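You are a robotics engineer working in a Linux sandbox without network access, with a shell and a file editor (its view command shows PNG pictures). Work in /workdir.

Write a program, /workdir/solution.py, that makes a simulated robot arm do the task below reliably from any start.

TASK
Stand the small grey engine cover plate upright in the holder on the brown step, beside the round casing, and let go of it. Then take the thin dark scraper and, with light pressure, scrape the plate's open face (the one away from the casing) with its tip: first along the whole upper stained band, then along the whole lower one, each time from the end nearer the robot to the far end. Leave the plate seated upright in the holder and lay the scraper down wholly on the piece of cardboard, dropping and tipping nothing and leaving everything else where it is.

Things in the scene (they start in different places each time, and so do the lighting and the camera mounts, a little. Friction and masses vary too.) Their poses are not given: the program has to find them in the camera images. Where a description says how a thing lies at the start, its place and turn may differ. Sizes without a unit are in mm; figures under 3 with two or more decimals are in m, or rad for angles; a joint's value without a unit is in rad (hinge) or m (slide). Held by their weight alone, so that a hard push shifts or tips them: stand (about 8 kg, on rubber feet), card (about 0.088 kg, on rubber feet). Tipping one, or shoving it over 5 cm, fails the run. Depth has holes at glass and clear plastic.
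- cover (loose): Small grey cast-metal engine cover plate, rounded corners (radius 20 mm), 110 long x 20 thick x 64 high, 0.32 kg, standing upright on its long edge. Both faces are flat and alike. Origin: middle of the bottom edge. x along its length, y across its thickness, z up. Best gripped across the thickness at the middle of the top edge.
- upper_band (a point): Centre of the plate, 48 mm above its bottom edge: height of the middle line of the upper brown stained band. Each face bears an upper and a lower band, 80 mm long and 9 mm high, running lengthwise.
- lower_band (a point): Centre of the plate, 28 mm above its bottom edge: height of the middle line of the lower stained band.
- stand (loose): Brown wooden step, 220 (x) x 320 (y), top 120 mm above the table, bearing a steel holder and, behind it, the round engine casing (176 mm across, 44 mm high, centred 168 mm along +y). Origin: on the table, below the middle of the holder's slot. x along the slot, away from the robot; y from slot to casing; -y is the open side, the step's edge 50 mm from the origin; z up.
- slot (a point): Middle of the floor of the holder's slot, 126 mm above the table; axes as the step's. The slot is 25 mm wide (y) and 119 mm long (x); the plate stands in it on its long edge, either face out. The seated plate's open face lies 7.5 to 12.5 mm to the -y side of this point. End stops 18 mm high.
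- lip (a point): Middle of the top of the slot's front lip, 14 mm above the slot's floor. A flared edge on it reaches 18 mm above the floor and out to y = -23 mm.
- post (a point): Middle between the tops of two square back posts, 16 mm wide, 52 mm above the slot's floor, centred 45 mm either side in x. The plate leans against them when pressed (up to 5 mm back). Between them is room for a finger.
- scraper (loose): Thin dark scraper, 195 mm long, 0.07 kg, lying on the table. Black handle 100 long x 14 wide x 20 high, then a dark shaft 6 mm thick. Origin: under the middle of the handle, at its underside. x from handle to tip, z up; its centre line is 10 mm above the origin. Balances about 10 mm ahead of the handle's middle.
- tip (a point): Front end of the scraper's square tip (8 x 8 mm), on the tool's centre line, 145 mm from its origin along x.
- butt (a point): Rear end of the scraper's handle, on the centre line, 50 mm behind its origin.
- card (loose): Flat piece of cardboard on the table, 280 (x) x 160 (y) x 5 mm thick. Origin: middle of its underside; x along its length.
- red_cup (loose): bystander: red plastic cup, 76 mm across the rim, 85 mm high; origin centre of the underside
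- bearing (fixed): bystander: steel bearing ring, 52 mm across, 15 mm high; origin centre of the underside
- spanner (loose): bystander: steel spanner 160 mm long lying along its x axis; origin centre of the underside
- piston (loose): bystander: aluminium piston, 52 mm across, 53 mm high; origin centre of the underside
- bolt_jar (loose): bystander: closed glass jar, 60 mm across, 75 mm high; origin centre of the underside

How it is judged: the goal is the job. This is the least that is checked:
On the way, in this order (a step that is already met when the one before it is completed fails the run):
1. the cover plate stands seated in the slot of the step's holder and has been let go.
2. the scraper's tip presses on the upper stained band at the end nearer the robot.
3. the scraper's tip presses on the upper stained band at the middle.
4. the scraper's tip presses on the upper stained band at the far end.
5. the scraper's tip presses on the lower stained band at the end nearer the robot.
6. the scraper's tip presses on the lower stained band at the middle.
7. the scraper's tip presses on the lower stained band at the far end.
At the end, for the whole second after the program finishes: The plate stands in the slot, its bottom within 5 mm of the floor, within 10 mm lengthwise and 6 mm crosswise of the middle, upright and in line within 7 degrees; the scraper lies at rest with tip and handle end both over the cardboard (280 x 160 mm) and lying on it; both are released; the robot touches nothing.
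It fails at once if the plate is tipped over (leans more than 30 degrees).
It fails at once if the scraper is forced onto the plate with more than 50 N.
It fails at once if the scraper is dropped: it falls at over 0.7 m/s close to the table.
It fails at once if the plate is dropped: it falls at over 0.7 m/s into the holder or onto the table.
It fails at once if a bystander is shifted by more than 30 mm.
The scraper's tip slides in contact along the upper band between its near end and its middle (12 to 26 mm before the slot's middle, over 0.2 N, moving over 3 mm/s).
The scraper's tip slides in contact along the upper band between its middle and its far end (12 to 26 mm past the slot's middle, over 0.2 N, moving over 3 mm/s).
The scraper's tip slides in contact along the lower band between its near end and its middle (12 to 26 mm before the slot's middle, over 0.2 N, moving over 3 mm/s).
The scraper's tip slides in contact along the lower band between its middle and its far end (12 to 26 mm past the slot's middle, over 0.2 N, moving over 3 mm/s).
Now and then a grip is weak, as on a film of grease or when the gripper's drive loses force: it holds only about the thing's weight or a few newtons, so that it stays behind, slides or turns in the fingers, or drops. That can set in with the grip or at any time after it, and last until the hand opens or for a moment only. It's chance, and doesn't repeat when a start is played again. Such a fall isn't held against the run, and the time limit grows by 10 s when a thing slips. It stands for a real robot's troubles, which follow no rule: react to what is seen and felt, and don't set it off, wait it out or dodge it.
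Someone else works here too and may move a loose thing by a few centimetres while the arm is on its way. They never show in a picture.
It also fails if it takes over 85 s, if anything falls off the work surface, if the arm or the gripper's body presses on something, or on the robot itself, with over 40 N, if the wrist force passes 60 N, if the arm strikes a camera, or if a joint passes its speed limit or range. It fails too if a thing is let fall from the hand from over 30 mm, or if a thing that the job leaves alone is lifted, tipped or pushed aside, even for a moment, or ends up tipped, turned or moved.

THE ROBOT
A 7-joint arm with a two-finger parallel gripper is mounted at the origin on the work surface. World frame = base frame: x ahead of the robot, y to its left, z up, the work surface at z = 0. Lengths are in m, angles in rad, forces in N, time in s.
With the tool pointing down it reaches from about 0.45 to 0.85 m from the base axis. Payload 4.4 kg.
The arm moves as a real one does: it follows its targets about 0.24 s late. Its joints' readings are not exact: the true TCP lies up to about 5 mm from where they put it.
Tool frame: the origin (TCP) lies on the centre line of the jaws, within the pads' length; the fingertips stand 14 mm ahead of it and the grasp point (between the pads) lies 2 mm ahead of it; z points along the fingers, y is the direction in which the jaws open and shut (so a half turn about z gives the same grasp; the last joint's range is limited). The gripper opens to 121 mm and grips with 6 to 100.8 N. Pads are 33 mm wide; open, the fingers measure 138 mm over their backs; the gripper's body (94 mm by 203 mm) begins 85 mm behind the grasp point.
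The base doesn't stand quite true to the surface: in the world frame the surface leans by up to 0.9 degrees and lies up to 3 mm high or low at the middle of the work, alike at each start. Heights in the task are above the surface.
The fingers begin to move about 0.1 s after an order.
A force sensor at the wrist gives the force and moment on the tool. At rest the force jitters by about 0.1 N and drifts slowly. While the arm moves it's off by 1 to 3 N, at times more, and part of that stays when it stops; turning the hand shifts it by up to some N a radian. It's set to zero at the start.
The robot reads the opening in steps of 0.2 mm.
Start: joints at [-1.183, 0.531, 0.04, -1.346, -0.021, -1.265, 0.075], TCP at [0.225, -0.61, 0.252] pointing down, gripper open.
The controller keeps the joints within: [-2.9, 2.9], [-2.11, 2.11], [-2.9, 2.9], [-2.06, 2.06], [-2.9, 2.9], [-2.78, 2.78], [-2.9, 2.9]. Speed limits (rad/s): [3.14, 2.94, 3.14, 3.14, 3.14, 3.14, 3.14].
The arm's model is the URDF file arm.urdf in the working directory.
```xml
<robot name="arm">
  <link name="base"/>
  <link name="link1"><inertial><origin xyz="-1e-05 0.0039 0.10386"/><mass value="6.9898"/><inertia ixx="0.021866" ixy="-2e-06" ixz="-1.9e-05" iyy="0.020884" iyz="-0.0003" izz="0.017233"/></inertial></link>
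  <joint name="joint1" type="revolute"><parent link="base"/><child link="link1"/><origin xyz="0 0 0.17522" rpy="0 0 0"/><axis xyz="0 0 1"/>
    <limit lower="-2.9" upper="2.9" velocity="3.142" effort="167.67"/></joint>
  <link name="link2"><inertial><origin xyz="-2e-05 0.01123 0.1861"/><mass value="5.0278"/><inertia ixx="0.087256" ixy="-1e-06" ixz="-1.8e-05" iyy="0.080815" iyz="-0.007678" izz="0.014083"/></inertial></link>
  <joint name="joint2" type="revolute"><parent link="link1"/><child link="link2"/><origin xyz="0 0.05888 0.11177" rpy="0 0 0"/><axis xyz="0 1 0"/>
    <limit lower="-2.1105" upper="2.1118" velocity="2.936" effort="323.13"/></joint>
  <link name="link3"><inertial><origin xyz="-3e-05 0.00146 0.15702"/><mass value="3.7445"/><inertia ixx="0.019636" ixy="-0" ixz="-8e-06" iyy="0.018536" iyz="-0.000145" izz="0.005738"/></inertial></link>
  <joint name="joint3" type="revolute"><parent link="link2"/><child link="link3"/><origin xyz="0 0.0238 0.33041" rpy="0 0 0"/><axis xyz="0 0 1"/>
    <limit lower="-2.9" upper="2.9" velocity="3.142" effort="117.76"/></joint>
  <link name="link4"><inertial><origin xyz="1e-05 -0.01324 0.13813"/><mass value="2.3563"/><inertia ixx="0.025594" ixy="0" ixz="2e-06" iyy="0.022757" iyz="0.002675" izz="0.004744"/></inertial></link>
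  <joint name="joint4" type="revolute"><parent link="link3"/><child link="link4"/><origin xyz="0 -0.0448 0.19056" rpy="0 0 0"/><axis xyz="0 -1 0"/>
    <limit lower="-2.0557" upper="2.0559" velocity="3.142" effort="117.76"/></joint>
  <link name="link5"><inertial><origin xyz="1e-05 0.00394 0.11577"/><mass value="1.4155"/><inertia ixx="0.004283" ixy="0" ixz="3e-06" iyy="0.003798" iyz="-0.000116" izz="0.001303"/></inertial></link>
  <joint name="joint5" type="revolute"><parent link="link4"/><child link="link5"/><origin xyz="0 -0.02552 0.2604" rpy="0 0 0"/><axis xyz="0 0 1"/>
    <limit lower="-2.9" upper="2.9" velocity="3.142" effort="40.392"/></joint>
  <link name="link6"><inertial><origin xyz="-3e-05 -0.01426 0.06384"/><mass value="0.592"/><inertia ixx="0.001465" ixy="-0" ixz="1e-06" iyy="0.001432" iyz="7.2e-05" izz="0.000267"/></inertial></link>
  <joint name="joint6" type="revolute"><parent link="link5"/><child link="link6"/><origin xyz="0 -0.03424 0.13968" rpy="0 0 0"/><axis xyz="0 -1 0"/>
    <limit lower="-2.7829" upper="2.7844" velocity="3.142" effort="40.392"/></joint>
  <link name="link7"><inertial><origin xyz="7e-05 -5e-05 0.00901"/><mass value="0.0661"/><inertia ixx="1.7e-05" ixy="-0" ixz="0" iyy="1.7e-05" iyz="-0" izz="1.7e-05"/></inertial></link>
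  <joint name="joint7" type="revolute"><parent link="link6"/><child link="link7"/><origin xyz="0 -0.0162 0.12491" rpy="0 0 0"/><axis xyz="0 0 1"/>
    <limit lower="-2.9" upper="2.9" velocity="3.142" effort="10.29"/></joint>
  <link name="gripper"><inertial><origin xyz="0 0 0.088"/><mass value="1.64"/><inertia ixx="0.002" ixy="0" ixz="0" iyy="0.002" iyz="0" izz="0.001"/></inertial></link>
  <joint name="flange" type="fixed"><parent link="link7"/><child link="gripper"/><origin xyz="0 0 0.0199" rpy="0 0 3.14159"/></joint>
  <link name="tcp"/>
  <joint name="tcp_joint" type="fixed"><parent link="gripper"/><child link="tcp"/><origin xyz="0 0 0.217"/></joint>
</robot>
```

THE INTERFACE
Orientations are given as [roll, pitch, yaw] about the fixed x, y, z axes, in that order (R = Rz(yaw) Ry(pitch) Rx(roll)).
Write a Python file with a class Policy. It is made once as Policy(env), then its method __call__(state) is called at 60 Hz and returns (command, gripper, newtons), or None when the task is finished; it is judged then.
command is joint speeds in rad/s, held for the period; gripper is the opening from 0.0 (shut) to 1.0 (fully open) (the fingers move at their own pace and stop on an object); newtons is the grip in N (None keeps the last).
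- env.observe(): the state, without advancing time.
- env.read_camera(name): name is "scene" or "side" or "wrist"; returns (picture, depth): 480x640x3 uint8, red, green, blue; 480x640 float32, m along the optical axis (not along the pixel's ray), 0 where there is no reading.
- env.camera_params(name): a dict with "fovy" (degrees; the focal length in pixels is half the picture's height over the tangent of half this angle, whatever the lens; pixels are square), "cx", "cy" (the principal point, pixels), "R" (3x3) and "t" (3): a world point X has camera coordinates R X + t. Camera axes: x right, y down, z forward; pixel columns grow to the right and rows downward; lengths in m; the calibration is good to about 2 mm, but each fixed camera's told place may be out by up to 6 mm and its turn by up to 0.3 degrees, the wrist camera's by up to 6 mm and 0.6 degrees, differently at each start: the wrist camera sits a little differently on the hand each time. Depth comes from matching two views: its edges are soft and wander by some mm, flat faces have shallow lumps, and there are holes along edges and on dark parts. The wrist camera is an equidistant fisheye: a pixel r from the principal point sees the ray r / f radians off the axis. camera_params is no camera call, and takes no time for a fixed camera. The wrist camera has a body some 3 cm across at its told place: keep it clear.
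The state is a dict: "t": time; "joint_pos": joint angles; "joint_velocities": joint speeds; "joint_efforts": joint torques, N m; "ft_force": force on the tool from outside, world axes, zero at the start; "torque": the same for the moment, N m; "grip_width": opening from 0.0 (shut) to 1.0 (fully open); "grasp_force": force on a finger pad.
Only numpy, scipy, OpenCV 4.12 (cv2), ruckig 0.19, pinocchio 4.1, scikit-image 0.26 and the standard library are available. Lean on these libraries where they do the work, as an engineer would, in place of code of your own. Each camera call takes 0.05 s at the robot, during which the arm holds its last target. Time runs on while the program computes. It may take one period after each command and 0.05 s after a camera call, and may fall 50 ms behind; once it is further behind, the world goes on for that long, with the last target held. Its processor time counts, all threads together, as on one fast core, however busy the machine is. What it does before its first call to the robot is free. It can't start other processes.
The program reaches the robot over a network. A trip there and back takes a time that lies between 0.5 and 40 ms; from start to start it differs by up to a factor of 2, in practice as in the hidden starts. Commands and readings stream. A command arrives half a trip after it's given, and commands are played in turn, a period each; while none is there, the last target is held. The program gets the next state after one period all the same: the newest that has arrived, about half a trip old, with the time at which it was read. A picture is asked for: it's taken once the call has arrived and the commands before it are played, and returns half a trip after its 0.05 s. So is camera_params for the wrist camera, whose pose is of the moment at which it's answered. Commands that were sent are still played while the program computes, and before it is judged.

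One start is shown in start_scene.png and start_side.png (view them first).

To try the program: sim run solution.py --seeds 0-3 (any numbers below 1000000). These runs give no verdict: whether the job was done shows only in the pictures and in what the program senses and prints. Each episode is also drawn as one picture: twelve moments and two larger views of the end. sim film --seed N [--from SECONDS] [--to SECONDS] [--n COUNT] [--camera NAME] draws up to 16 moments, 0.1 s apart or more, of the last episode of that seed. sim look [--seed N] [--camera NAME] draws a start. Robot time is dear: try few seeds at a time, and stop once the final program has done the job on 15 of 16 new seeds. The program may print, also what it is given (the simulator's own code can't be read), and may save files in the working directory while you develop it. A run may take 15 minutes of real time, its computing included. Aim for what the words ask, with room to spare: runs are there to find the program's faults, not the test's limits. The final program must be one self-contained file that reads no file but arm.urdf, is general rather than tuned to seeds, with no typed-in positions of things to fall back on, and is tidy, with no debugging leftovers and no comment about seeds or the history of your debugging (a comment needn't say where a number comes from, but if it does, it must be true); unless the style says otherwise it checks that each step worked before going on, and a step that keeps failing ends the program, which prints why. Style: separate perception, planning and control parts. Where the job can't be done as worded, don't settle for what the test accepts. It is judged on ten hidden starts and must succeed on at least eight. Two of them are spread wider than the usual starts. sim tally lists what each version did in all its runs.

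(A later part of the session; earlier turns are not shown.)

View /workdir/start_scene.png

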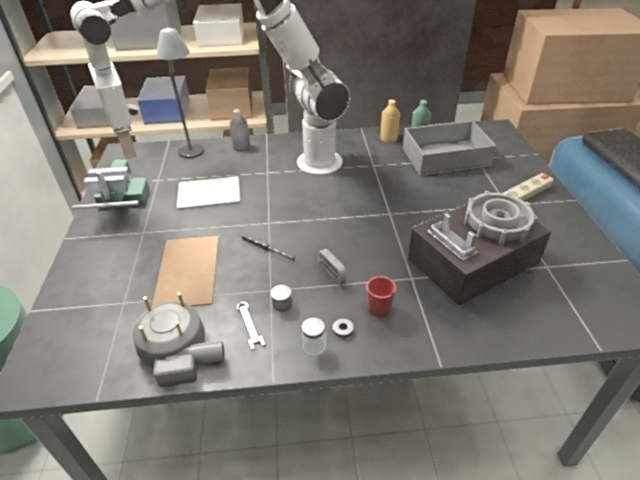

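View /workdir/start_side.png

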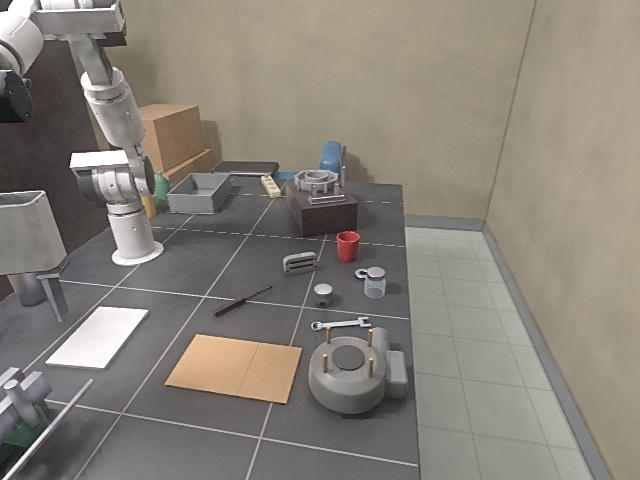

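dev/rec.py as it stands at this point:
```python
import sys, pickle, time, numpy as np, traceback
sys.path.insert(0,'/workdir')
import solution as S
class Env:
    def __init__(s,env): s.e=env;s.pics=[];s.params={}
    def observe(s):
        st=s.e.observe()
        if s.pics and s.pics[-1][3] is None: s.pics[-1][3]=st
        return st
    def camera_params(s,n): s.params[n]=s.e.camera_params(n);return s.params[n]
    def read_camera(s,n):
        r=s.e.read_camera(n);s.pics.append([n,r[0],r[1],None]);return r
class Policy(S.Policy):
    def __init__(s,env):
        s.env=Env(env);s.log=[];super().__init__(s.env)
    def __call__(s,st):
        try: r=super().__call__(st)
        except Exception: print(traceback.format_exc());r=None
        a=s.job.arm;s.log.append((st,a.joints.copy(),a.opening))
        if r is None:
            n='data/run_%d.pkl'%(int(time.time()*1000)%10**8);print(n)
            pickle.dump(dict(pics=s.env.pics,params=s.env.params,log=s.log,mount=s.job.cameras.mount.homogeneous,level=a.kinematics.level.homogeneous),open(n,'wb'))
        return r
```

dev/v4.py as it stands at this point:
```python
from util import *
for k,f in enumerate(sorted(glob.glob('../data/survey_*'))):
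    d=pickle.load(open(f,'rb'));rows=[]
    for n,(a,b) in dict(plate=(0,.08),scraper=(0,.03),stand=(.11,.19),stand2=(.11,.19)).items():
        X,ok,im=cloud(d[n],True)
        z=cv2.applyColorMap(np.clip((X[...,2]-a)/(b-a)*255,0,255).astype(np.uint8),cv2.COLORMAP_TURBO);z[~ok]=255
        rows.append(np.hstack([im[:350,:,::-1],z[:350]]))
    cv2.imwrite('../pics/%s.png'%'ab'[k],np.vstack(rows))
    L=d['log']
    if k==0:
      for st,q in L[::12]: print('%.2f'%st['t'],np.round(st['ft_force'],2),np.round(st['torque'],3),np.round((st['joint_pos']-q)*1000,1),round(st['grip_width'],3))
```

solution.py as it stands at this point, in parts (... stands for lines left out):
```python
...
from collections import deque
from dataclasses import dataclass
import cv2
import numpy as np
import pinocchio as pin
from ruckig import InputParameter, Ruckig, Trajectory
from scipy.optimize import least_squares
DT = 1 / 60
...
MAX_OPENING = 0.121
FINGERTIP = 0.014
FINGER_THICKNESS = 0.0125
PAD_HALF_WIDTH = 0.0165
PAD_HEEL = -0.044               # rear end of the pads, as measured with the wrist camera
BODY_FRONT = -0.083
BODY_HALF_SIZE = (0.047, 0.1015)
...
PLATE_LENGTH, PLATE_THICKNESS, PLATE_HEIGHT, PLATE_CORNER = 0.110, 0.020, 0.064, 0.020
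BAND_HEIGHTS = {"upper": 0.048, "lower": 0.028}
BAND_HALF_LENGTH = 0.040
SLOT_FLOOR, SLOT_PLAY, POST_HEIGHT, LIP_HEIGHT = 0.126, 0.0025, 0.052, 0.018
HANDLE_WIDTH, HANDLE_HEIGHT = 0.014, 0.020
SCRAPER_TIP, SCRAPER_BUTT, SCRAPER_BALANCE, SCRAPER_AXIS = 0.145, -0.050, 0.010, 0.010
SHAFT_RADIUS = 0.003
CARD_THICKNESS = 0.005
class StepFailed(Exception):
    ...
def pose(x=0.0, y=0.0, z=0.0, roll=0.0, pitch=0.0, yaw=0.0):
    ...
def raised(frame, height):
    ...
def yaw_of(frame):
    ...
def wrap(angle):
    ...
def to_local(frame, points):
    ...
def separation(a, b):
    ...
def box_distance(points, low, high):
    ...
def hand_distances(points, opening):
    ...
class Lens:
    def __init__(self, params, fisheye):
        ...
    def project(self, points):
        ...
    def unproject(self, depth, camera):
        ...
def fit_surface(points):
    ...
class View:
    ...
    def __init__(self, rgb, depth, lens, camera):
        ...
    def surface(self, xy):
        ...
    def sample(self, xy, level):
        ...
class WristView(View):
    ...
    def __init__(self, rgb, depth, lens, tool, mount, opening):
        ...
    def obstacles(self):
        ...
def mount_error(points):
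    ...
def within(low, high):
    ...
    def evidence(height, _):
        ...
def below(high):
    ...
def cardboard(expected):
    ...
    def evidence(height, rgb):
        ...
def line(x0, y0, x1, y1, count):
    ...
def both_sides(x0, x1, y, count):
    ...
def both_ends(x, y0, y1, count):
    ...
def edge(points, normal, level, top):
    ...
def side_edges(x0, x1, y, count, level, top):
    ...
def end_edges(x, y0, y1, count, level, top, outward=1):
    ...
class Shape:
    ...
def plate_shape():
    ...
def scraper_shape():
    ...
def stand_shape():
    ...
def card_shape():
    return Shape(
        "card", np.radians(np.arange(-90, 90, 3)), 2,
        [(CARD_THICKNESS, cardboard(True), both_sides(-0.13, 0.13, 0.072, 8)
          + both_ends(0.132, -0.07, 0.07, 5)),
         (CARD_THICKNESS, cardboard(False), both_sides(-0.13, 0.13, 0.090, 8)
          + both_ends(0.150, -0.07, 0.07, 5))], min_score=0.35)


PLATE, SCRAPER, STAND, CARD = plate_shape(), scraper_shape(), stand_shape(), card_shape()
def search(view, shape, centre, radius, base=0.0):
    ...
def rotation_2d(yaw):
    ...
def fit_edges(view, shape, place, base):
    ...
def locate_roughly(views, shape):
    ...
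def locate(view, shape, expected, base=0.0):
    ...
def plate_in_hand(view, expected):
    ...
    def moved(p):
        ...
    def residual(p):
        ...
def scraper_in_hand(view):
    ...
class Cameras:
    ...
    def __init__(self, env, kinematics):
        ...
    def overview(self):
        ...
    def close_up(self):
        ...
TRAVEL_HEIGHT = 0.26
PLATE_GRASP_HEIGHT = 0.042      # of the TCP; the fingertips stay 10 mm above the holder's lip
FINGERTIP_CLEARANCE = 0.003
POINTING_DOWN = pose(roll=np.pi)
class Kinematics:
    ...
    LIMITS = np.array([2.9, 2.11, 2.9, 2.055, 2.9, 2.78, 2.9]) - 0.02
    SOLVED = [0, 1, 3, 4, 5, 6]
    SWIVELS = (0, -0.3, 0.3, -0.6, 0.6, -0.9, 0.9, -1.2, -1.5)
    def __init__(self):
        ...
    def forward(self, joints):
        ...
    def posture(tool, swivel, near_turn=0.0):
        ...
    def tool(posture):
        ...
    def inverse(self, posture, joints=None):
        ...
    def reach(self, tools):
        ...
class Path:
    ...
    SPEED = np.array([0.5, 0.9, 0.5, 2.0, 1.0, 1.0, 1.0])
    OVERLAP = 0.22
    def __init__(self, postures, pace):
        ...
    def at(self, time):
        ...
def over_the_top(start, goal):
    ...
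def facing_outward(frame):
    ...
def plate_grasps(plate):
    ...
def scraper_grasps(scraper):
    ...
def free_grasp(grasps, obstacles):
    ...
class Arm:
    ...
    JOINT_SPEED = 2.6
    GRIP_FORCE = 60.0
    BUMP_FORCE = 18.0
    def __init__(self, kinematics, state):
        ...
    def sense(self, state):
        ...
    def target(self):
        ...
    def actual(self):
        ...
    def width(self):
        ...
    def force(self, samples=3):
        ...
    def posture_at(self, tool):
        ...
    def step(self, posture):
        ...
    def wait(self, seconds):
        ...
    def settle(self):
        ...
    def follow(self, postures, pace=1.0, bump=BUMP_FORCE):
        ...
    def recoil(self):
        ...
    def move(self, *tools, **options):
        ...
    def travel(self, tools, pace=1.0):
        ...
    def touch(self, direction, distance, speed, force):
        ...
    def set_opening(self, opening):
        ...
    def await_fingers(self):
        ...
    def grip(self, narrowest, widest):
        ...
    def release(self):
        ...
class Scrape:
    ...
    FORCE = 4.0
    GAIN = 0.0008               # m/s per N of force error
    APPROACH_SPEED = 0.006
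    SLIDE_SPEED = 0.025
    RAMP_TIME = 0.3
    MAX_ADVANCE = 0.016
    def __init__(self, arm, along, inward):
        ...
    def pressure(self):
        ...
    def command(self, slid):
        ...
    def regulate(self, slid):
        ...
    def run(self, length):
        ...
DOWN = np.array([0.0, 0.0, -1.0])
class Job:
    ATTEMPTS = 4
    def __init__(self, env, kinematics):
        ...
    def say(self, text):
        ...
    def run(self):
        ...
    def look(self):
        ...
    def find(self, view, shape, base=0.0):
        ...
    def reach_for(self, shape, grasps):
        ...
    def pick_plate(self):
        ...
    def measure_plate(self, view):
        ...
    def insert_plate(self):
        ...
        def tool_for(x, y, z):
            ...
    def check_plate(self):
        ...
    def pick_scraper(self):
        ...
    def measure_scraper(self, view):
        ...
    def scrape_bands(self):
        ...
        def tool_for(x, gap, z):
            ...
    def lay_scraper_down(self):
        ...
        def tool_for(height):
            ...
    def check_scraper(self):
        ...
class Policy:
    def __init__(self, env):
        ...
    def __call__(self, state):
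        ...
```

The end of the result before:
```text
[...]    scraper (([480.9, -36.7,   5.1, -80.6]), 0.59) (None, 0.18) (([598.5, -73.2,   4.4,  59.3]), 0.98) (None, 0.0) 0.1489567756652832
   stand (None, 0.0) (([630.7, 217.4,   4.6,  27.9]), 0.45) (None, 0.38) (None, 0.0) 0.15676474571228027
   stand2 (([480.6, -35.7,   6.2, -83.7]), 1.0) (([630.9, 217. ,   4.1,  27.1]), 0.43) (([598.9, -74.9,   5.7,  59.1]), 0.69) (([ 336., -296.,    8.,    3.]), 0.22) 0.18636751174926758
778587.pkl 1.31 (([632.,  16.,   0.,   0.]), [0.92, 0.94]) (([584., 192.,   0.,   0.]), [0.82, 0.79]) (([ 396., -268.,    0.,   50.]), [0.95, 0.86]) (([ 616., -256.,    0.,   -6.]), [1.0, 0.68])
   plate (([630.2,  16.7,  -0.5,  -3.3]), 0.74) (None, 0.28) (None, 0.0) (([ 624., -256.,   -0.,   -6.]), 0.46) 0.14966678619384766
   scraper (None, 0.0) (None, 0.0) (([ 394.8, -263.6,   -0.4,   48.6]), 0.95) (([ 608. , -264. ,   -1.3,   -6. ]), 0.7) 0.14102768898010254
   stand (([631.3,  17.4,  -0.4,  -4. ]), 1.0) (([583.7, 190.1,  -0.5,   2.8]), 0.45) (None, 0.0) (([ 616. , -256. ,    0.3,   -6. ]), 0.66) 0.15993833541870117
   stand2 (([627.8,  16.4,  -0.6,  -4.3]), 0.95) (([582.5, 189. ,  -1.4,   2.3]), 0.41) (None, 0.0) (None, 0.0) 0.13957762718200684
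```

```bash
cd /workdir; sed -i 's/both_sides(-0.13, 0.13, 0.090, 8)/both_sides(-0.13, 0.13, 0.093, 8)/; s/both_ends(0.150, -0.07, 0.07, 5))\], min_score=0.35/both_ends(0.153, -0.07, 0.07, 5))], min_score=0.5/' solution.py; sim run dev/rec.py --seeds 1
```

```text
seed 1: ran (13.36 s, 0.98 s of it while the program computed)
  peaks (forces smoothed over 0.04 s; joint_speed as a share of its limit): {'wrist_N': 5.45, 'joint_speed': 0.42}
  printed:
      4.1 s  plate [480.  -36.8   3.6] -82.0
      5.2 s  plate [480.1 -37.7   3.5] -81.9
      7.7 s  in hand [-2.  -0.  42.2] [180.   -0.3   0. ]
     10.8 s  in hand [-2.  -0.  42.3] [ 1.8e+02 -1.0e-01  0.0e+00]
     10.8 s  step [630.5 217.7   4. ] 27.5
     11.9 s  in hand [-2.1 -0.  42.2] [ 1.8e+02 -1.0e-01  0.0e+00]
     11.9 s  giving up: the step is not where it was
    data/run_16178541.pkl
seed 1 drawn, picture: /workdir/pics/film_15_1.png
1 run
```

```bash
cd /workdir; cat > dev/ld.py <<'E'
import sys,os,pickle,glob,time;os.chdir('/workdir');sys.path.insert(0,'.')
from solution import *
np.set_printoptions(precision=2,suppress=True,linewidth=190)
def load(n=None):
    f='data/run_%s.pkl'%n if n else max(glob.glob('data/run_*'),key=os.path.getmtime)
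    d=pickle.load(open(f,'rb'));k=Kinematics();k.level=pin.SE3(d['level']);L=Lens(d['params']['wrist'],True)
    V=[WristView(r,dp,L,k.forward(st['joint_pos']),pin.SE3(d['mount']),st['grip_width']*MAX_OPENING) for n,r,dp,st in d['pics'][1:] if n=='wrist']
    return d,k,V
def show(V,rg=(0,.2),out='a',cols=1):
    rows=[]
    for v in V:
        z=cv2.applyColorMap(np.clip(np.nan_to_num((v.height-rg[0])/(rg[1]-rg[0])*255),0,255).astype(np.uint8),cv2.COLORMAP_TURBO);z[np.isnan(v.height)]=255
        rows.append(np.hstack([v.rgb[:350,:,::-1],z[:350]]))
    cv2.imwrite('pics/%s.png'%out,np.vstack(rows))
def trace(d,k,t0,t1,n=6):
    for st,q,o in [l for l in d['log'] if t0<=l[0]['t']<=t1][::n]:
        a,b=k.forward(st['joint_pos']),k.forward(q)
        print('%.2f'%st['t'],a.translation*1e3,(b.translation-a.translation)*1e3,'F',st['ft_force'],'M',st['torque'],'w %.1f g %.1f'%(st['grip_width']*121,st['grasp_force']))
f2=lambda T:None if T is None else np.r_[T.translation*1e3,np.degrees(pin.rpy.matrixToRpy(T.rotation))]
E
python3 -c "
exec(open('dev/ld.py').read())
d,k,V=load();show(V[1:],(0,.25));trace(d,k,5,8)"
```

View /workdir/pics/a.png

```text
5.01 [480.05 -35.86 108.01] [-0.01 -0.93 -2.39] F [-0.43 -0.13 -0.02] M [-0.02 -0.01 -0.01] w 50.0 g 0.0
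5.11 [480.32 -36.3  107.21] [-0.28 -0.49 -1.59] F [0.13 0.14 0.27] M [-0.02 -0.01  0.01] w 50.0 g 0.0
5.27 [480.39 -36.48 106.61] [-0.35 -0.32 -1.  ] F [-0.01  0.69  0.14] M [-0.03 -0.01 -0.  ] w 50.0 g 0.0
5.37 [480.33 -36.56 106.35] [-0.26 -0.81 -1.65] F [-0.01  0.45  0.49] M [-0.03  0.01 -0.  ] w 50.0 g 0.0
5.47 [480.32 -36.75 106.01] [-0.24 -0.92 -5.47] F [-0.29  0.34  0.57] M [-0.02  0.01 -0.01] w 50.0 g 0.0
5.57 [480.45 -37.12 104.69] [ -0.37  -0.56 -12.73] F [0.92 0.54 1.08] M [-0.01  0.   -0.  ] w 50.0 g 0.0
5.67 [480.6  -37.35 100.87] [ -0.52  -0.32 -20.96] F [-0.03 -0.4   0.45] M [-0.02  0.01 -0.01] w 50.0 g 0.0
5.77 [480.62 -37.44  93.59] [ -0.54  -0.23 -26.64] F [-0.17  0.43  0.29] M [-0.02  0.01 -0.01] w 50.0 g 0.0
5.87 [480.47 -37.46  83.33] [ -0.39  -0.22 -27.54] F [0.3  0.11 0.28] M [-0.    0.   -0.01] w 50.0 g 0.0
5.97 [480.2  -37.49  71.84] [ -0.13  -0.19 -23.15] F [-1.57 -0.18 -0.68] M [ 0.   -0.02 -0.01] w 50.0 g 0.0
6.07 [479.91 -37.56  61.37] [  0.16  -0.11 -15.49] F [ 0.64 -0.63  0.61] M [-0.01  0.    0.  ] w 50.0 g 0.0
6.17 [479.76 -37.66  53.77] [ 0.31 -0.01 -8.24] F [-0.03 -0.3  -0.6 ] M [-0.04 -0.01  0.01] w 50.0 g 0.0
6.27 [479.9  -37.71  49.58] [ 0.17  0.04 -4.04] F [-0.46  0.33  0.01] M [-0.01 -0.02 -0.01] w 50.0 g 0.0
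6.37 [480.21 -37.69  47.78] [-0.14  0.01 -2.24] F [-0.56  0.03 -0.67] M [-0.    0.01 -0.01] w 50.0 g 0.0
6.47 [480.43 -37.64  47.04] [-0.35 -0.03 -1.5 ] F [-0.16  0.28 -0.27] M [-0.01 -0.   -0.  ] w 50.0 g 0.0
6.57 [480.48 -37.62  46.63] [-0.41 -0.05 -1.1 ] F [ 0.11  0.41 -0.09] M [-0.02 -0.01 -0.02] w 50.0 g 0.0
6.67 [480.43 -37.63  46.35] [-0.36 -0.04 -0.81] F [-0.03  0.09  0.48] M [-0.01 -0.02  0.01] w 48.1 g 0.0
6.77 [480.37 -37.65  46.15] [-0.29 -0.02 -0.61] F [0.07 0.04 0.25] M [-0.02 -0.01 -0.  ] w 34.8 g 0.0
6.87 [480.29 -37.66  46.03] [-0.21 -0.01 -0.49] F [0.95 1.08 2.27] M [ 0.19  0.02 -0.06] w 19.7 g 60.1
6.97 [480.3  -37.67  46.03] [-0.23 -0.   -0.47] F [0.41 0.64 2.86] M [0.1  0.01 0.01] w 19.7 g 60.0
7.07 [480.3  -37.67  46.03] [-0.23 -0.01  0.93] F [0.33 0.8  2.52] M [0.1  0.02 0.01] w 19.7 g 60.0
7.17 [480.31 -37.66  46.03] [-0.23 -0.01  5.32] F [0.32 0.55 2.49] M [0.09 0.01 0.01] w 19.7 g 60.0
7.27 [479.66 -37.74  46.71] [0.42 0.06 9.16] F [ 0.07 -0.44 -4.28] M [-0.03 -0.01 -0.  ] w 19.7 g 60.0
7.37 [478.73 -37.91  49.63] [1.35 0.24 7.87] F [-1.06 -0.31 -3.28] M [-0.03  0.04 -0.  ] w 19.7 g 60.0
7.47 [479.53 -38.03  53.51] [0.55 0.35 4.02] F [ 0.15 -0.33 -2.73] M [-0.01 -0.01 -0.02] w 19.7 g 60.0
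7.57 [480.13 -38.1   56.04] [-0.05  0.43  1.5 ] F [-0.51 -0.04 -3.49] M [-0.02 -0.01 -0.  ] w 19.7 g 60.0
7.67 [480.14 -38.16  57.05] [-0.07  0.48  0.49] F [ 0.09 -0.42 -3.66] M [-0.02 -0.01  0.  ] w 19.7 g 60.0
7.82 [480.06 -38.05  57.46] [0.02 0.38 0.21] F [ 0.01  0.07 -3.09] M [-0.02 -0.01  0.  ] w 19.7 g 60.0
7.92 [480.07 -37.91  57.61] [0.01 0.24 3.47] F [-0.11 -0.11 -3.64] M [-0.02 -0.01  0.01] w 19.7 g 60.0
```

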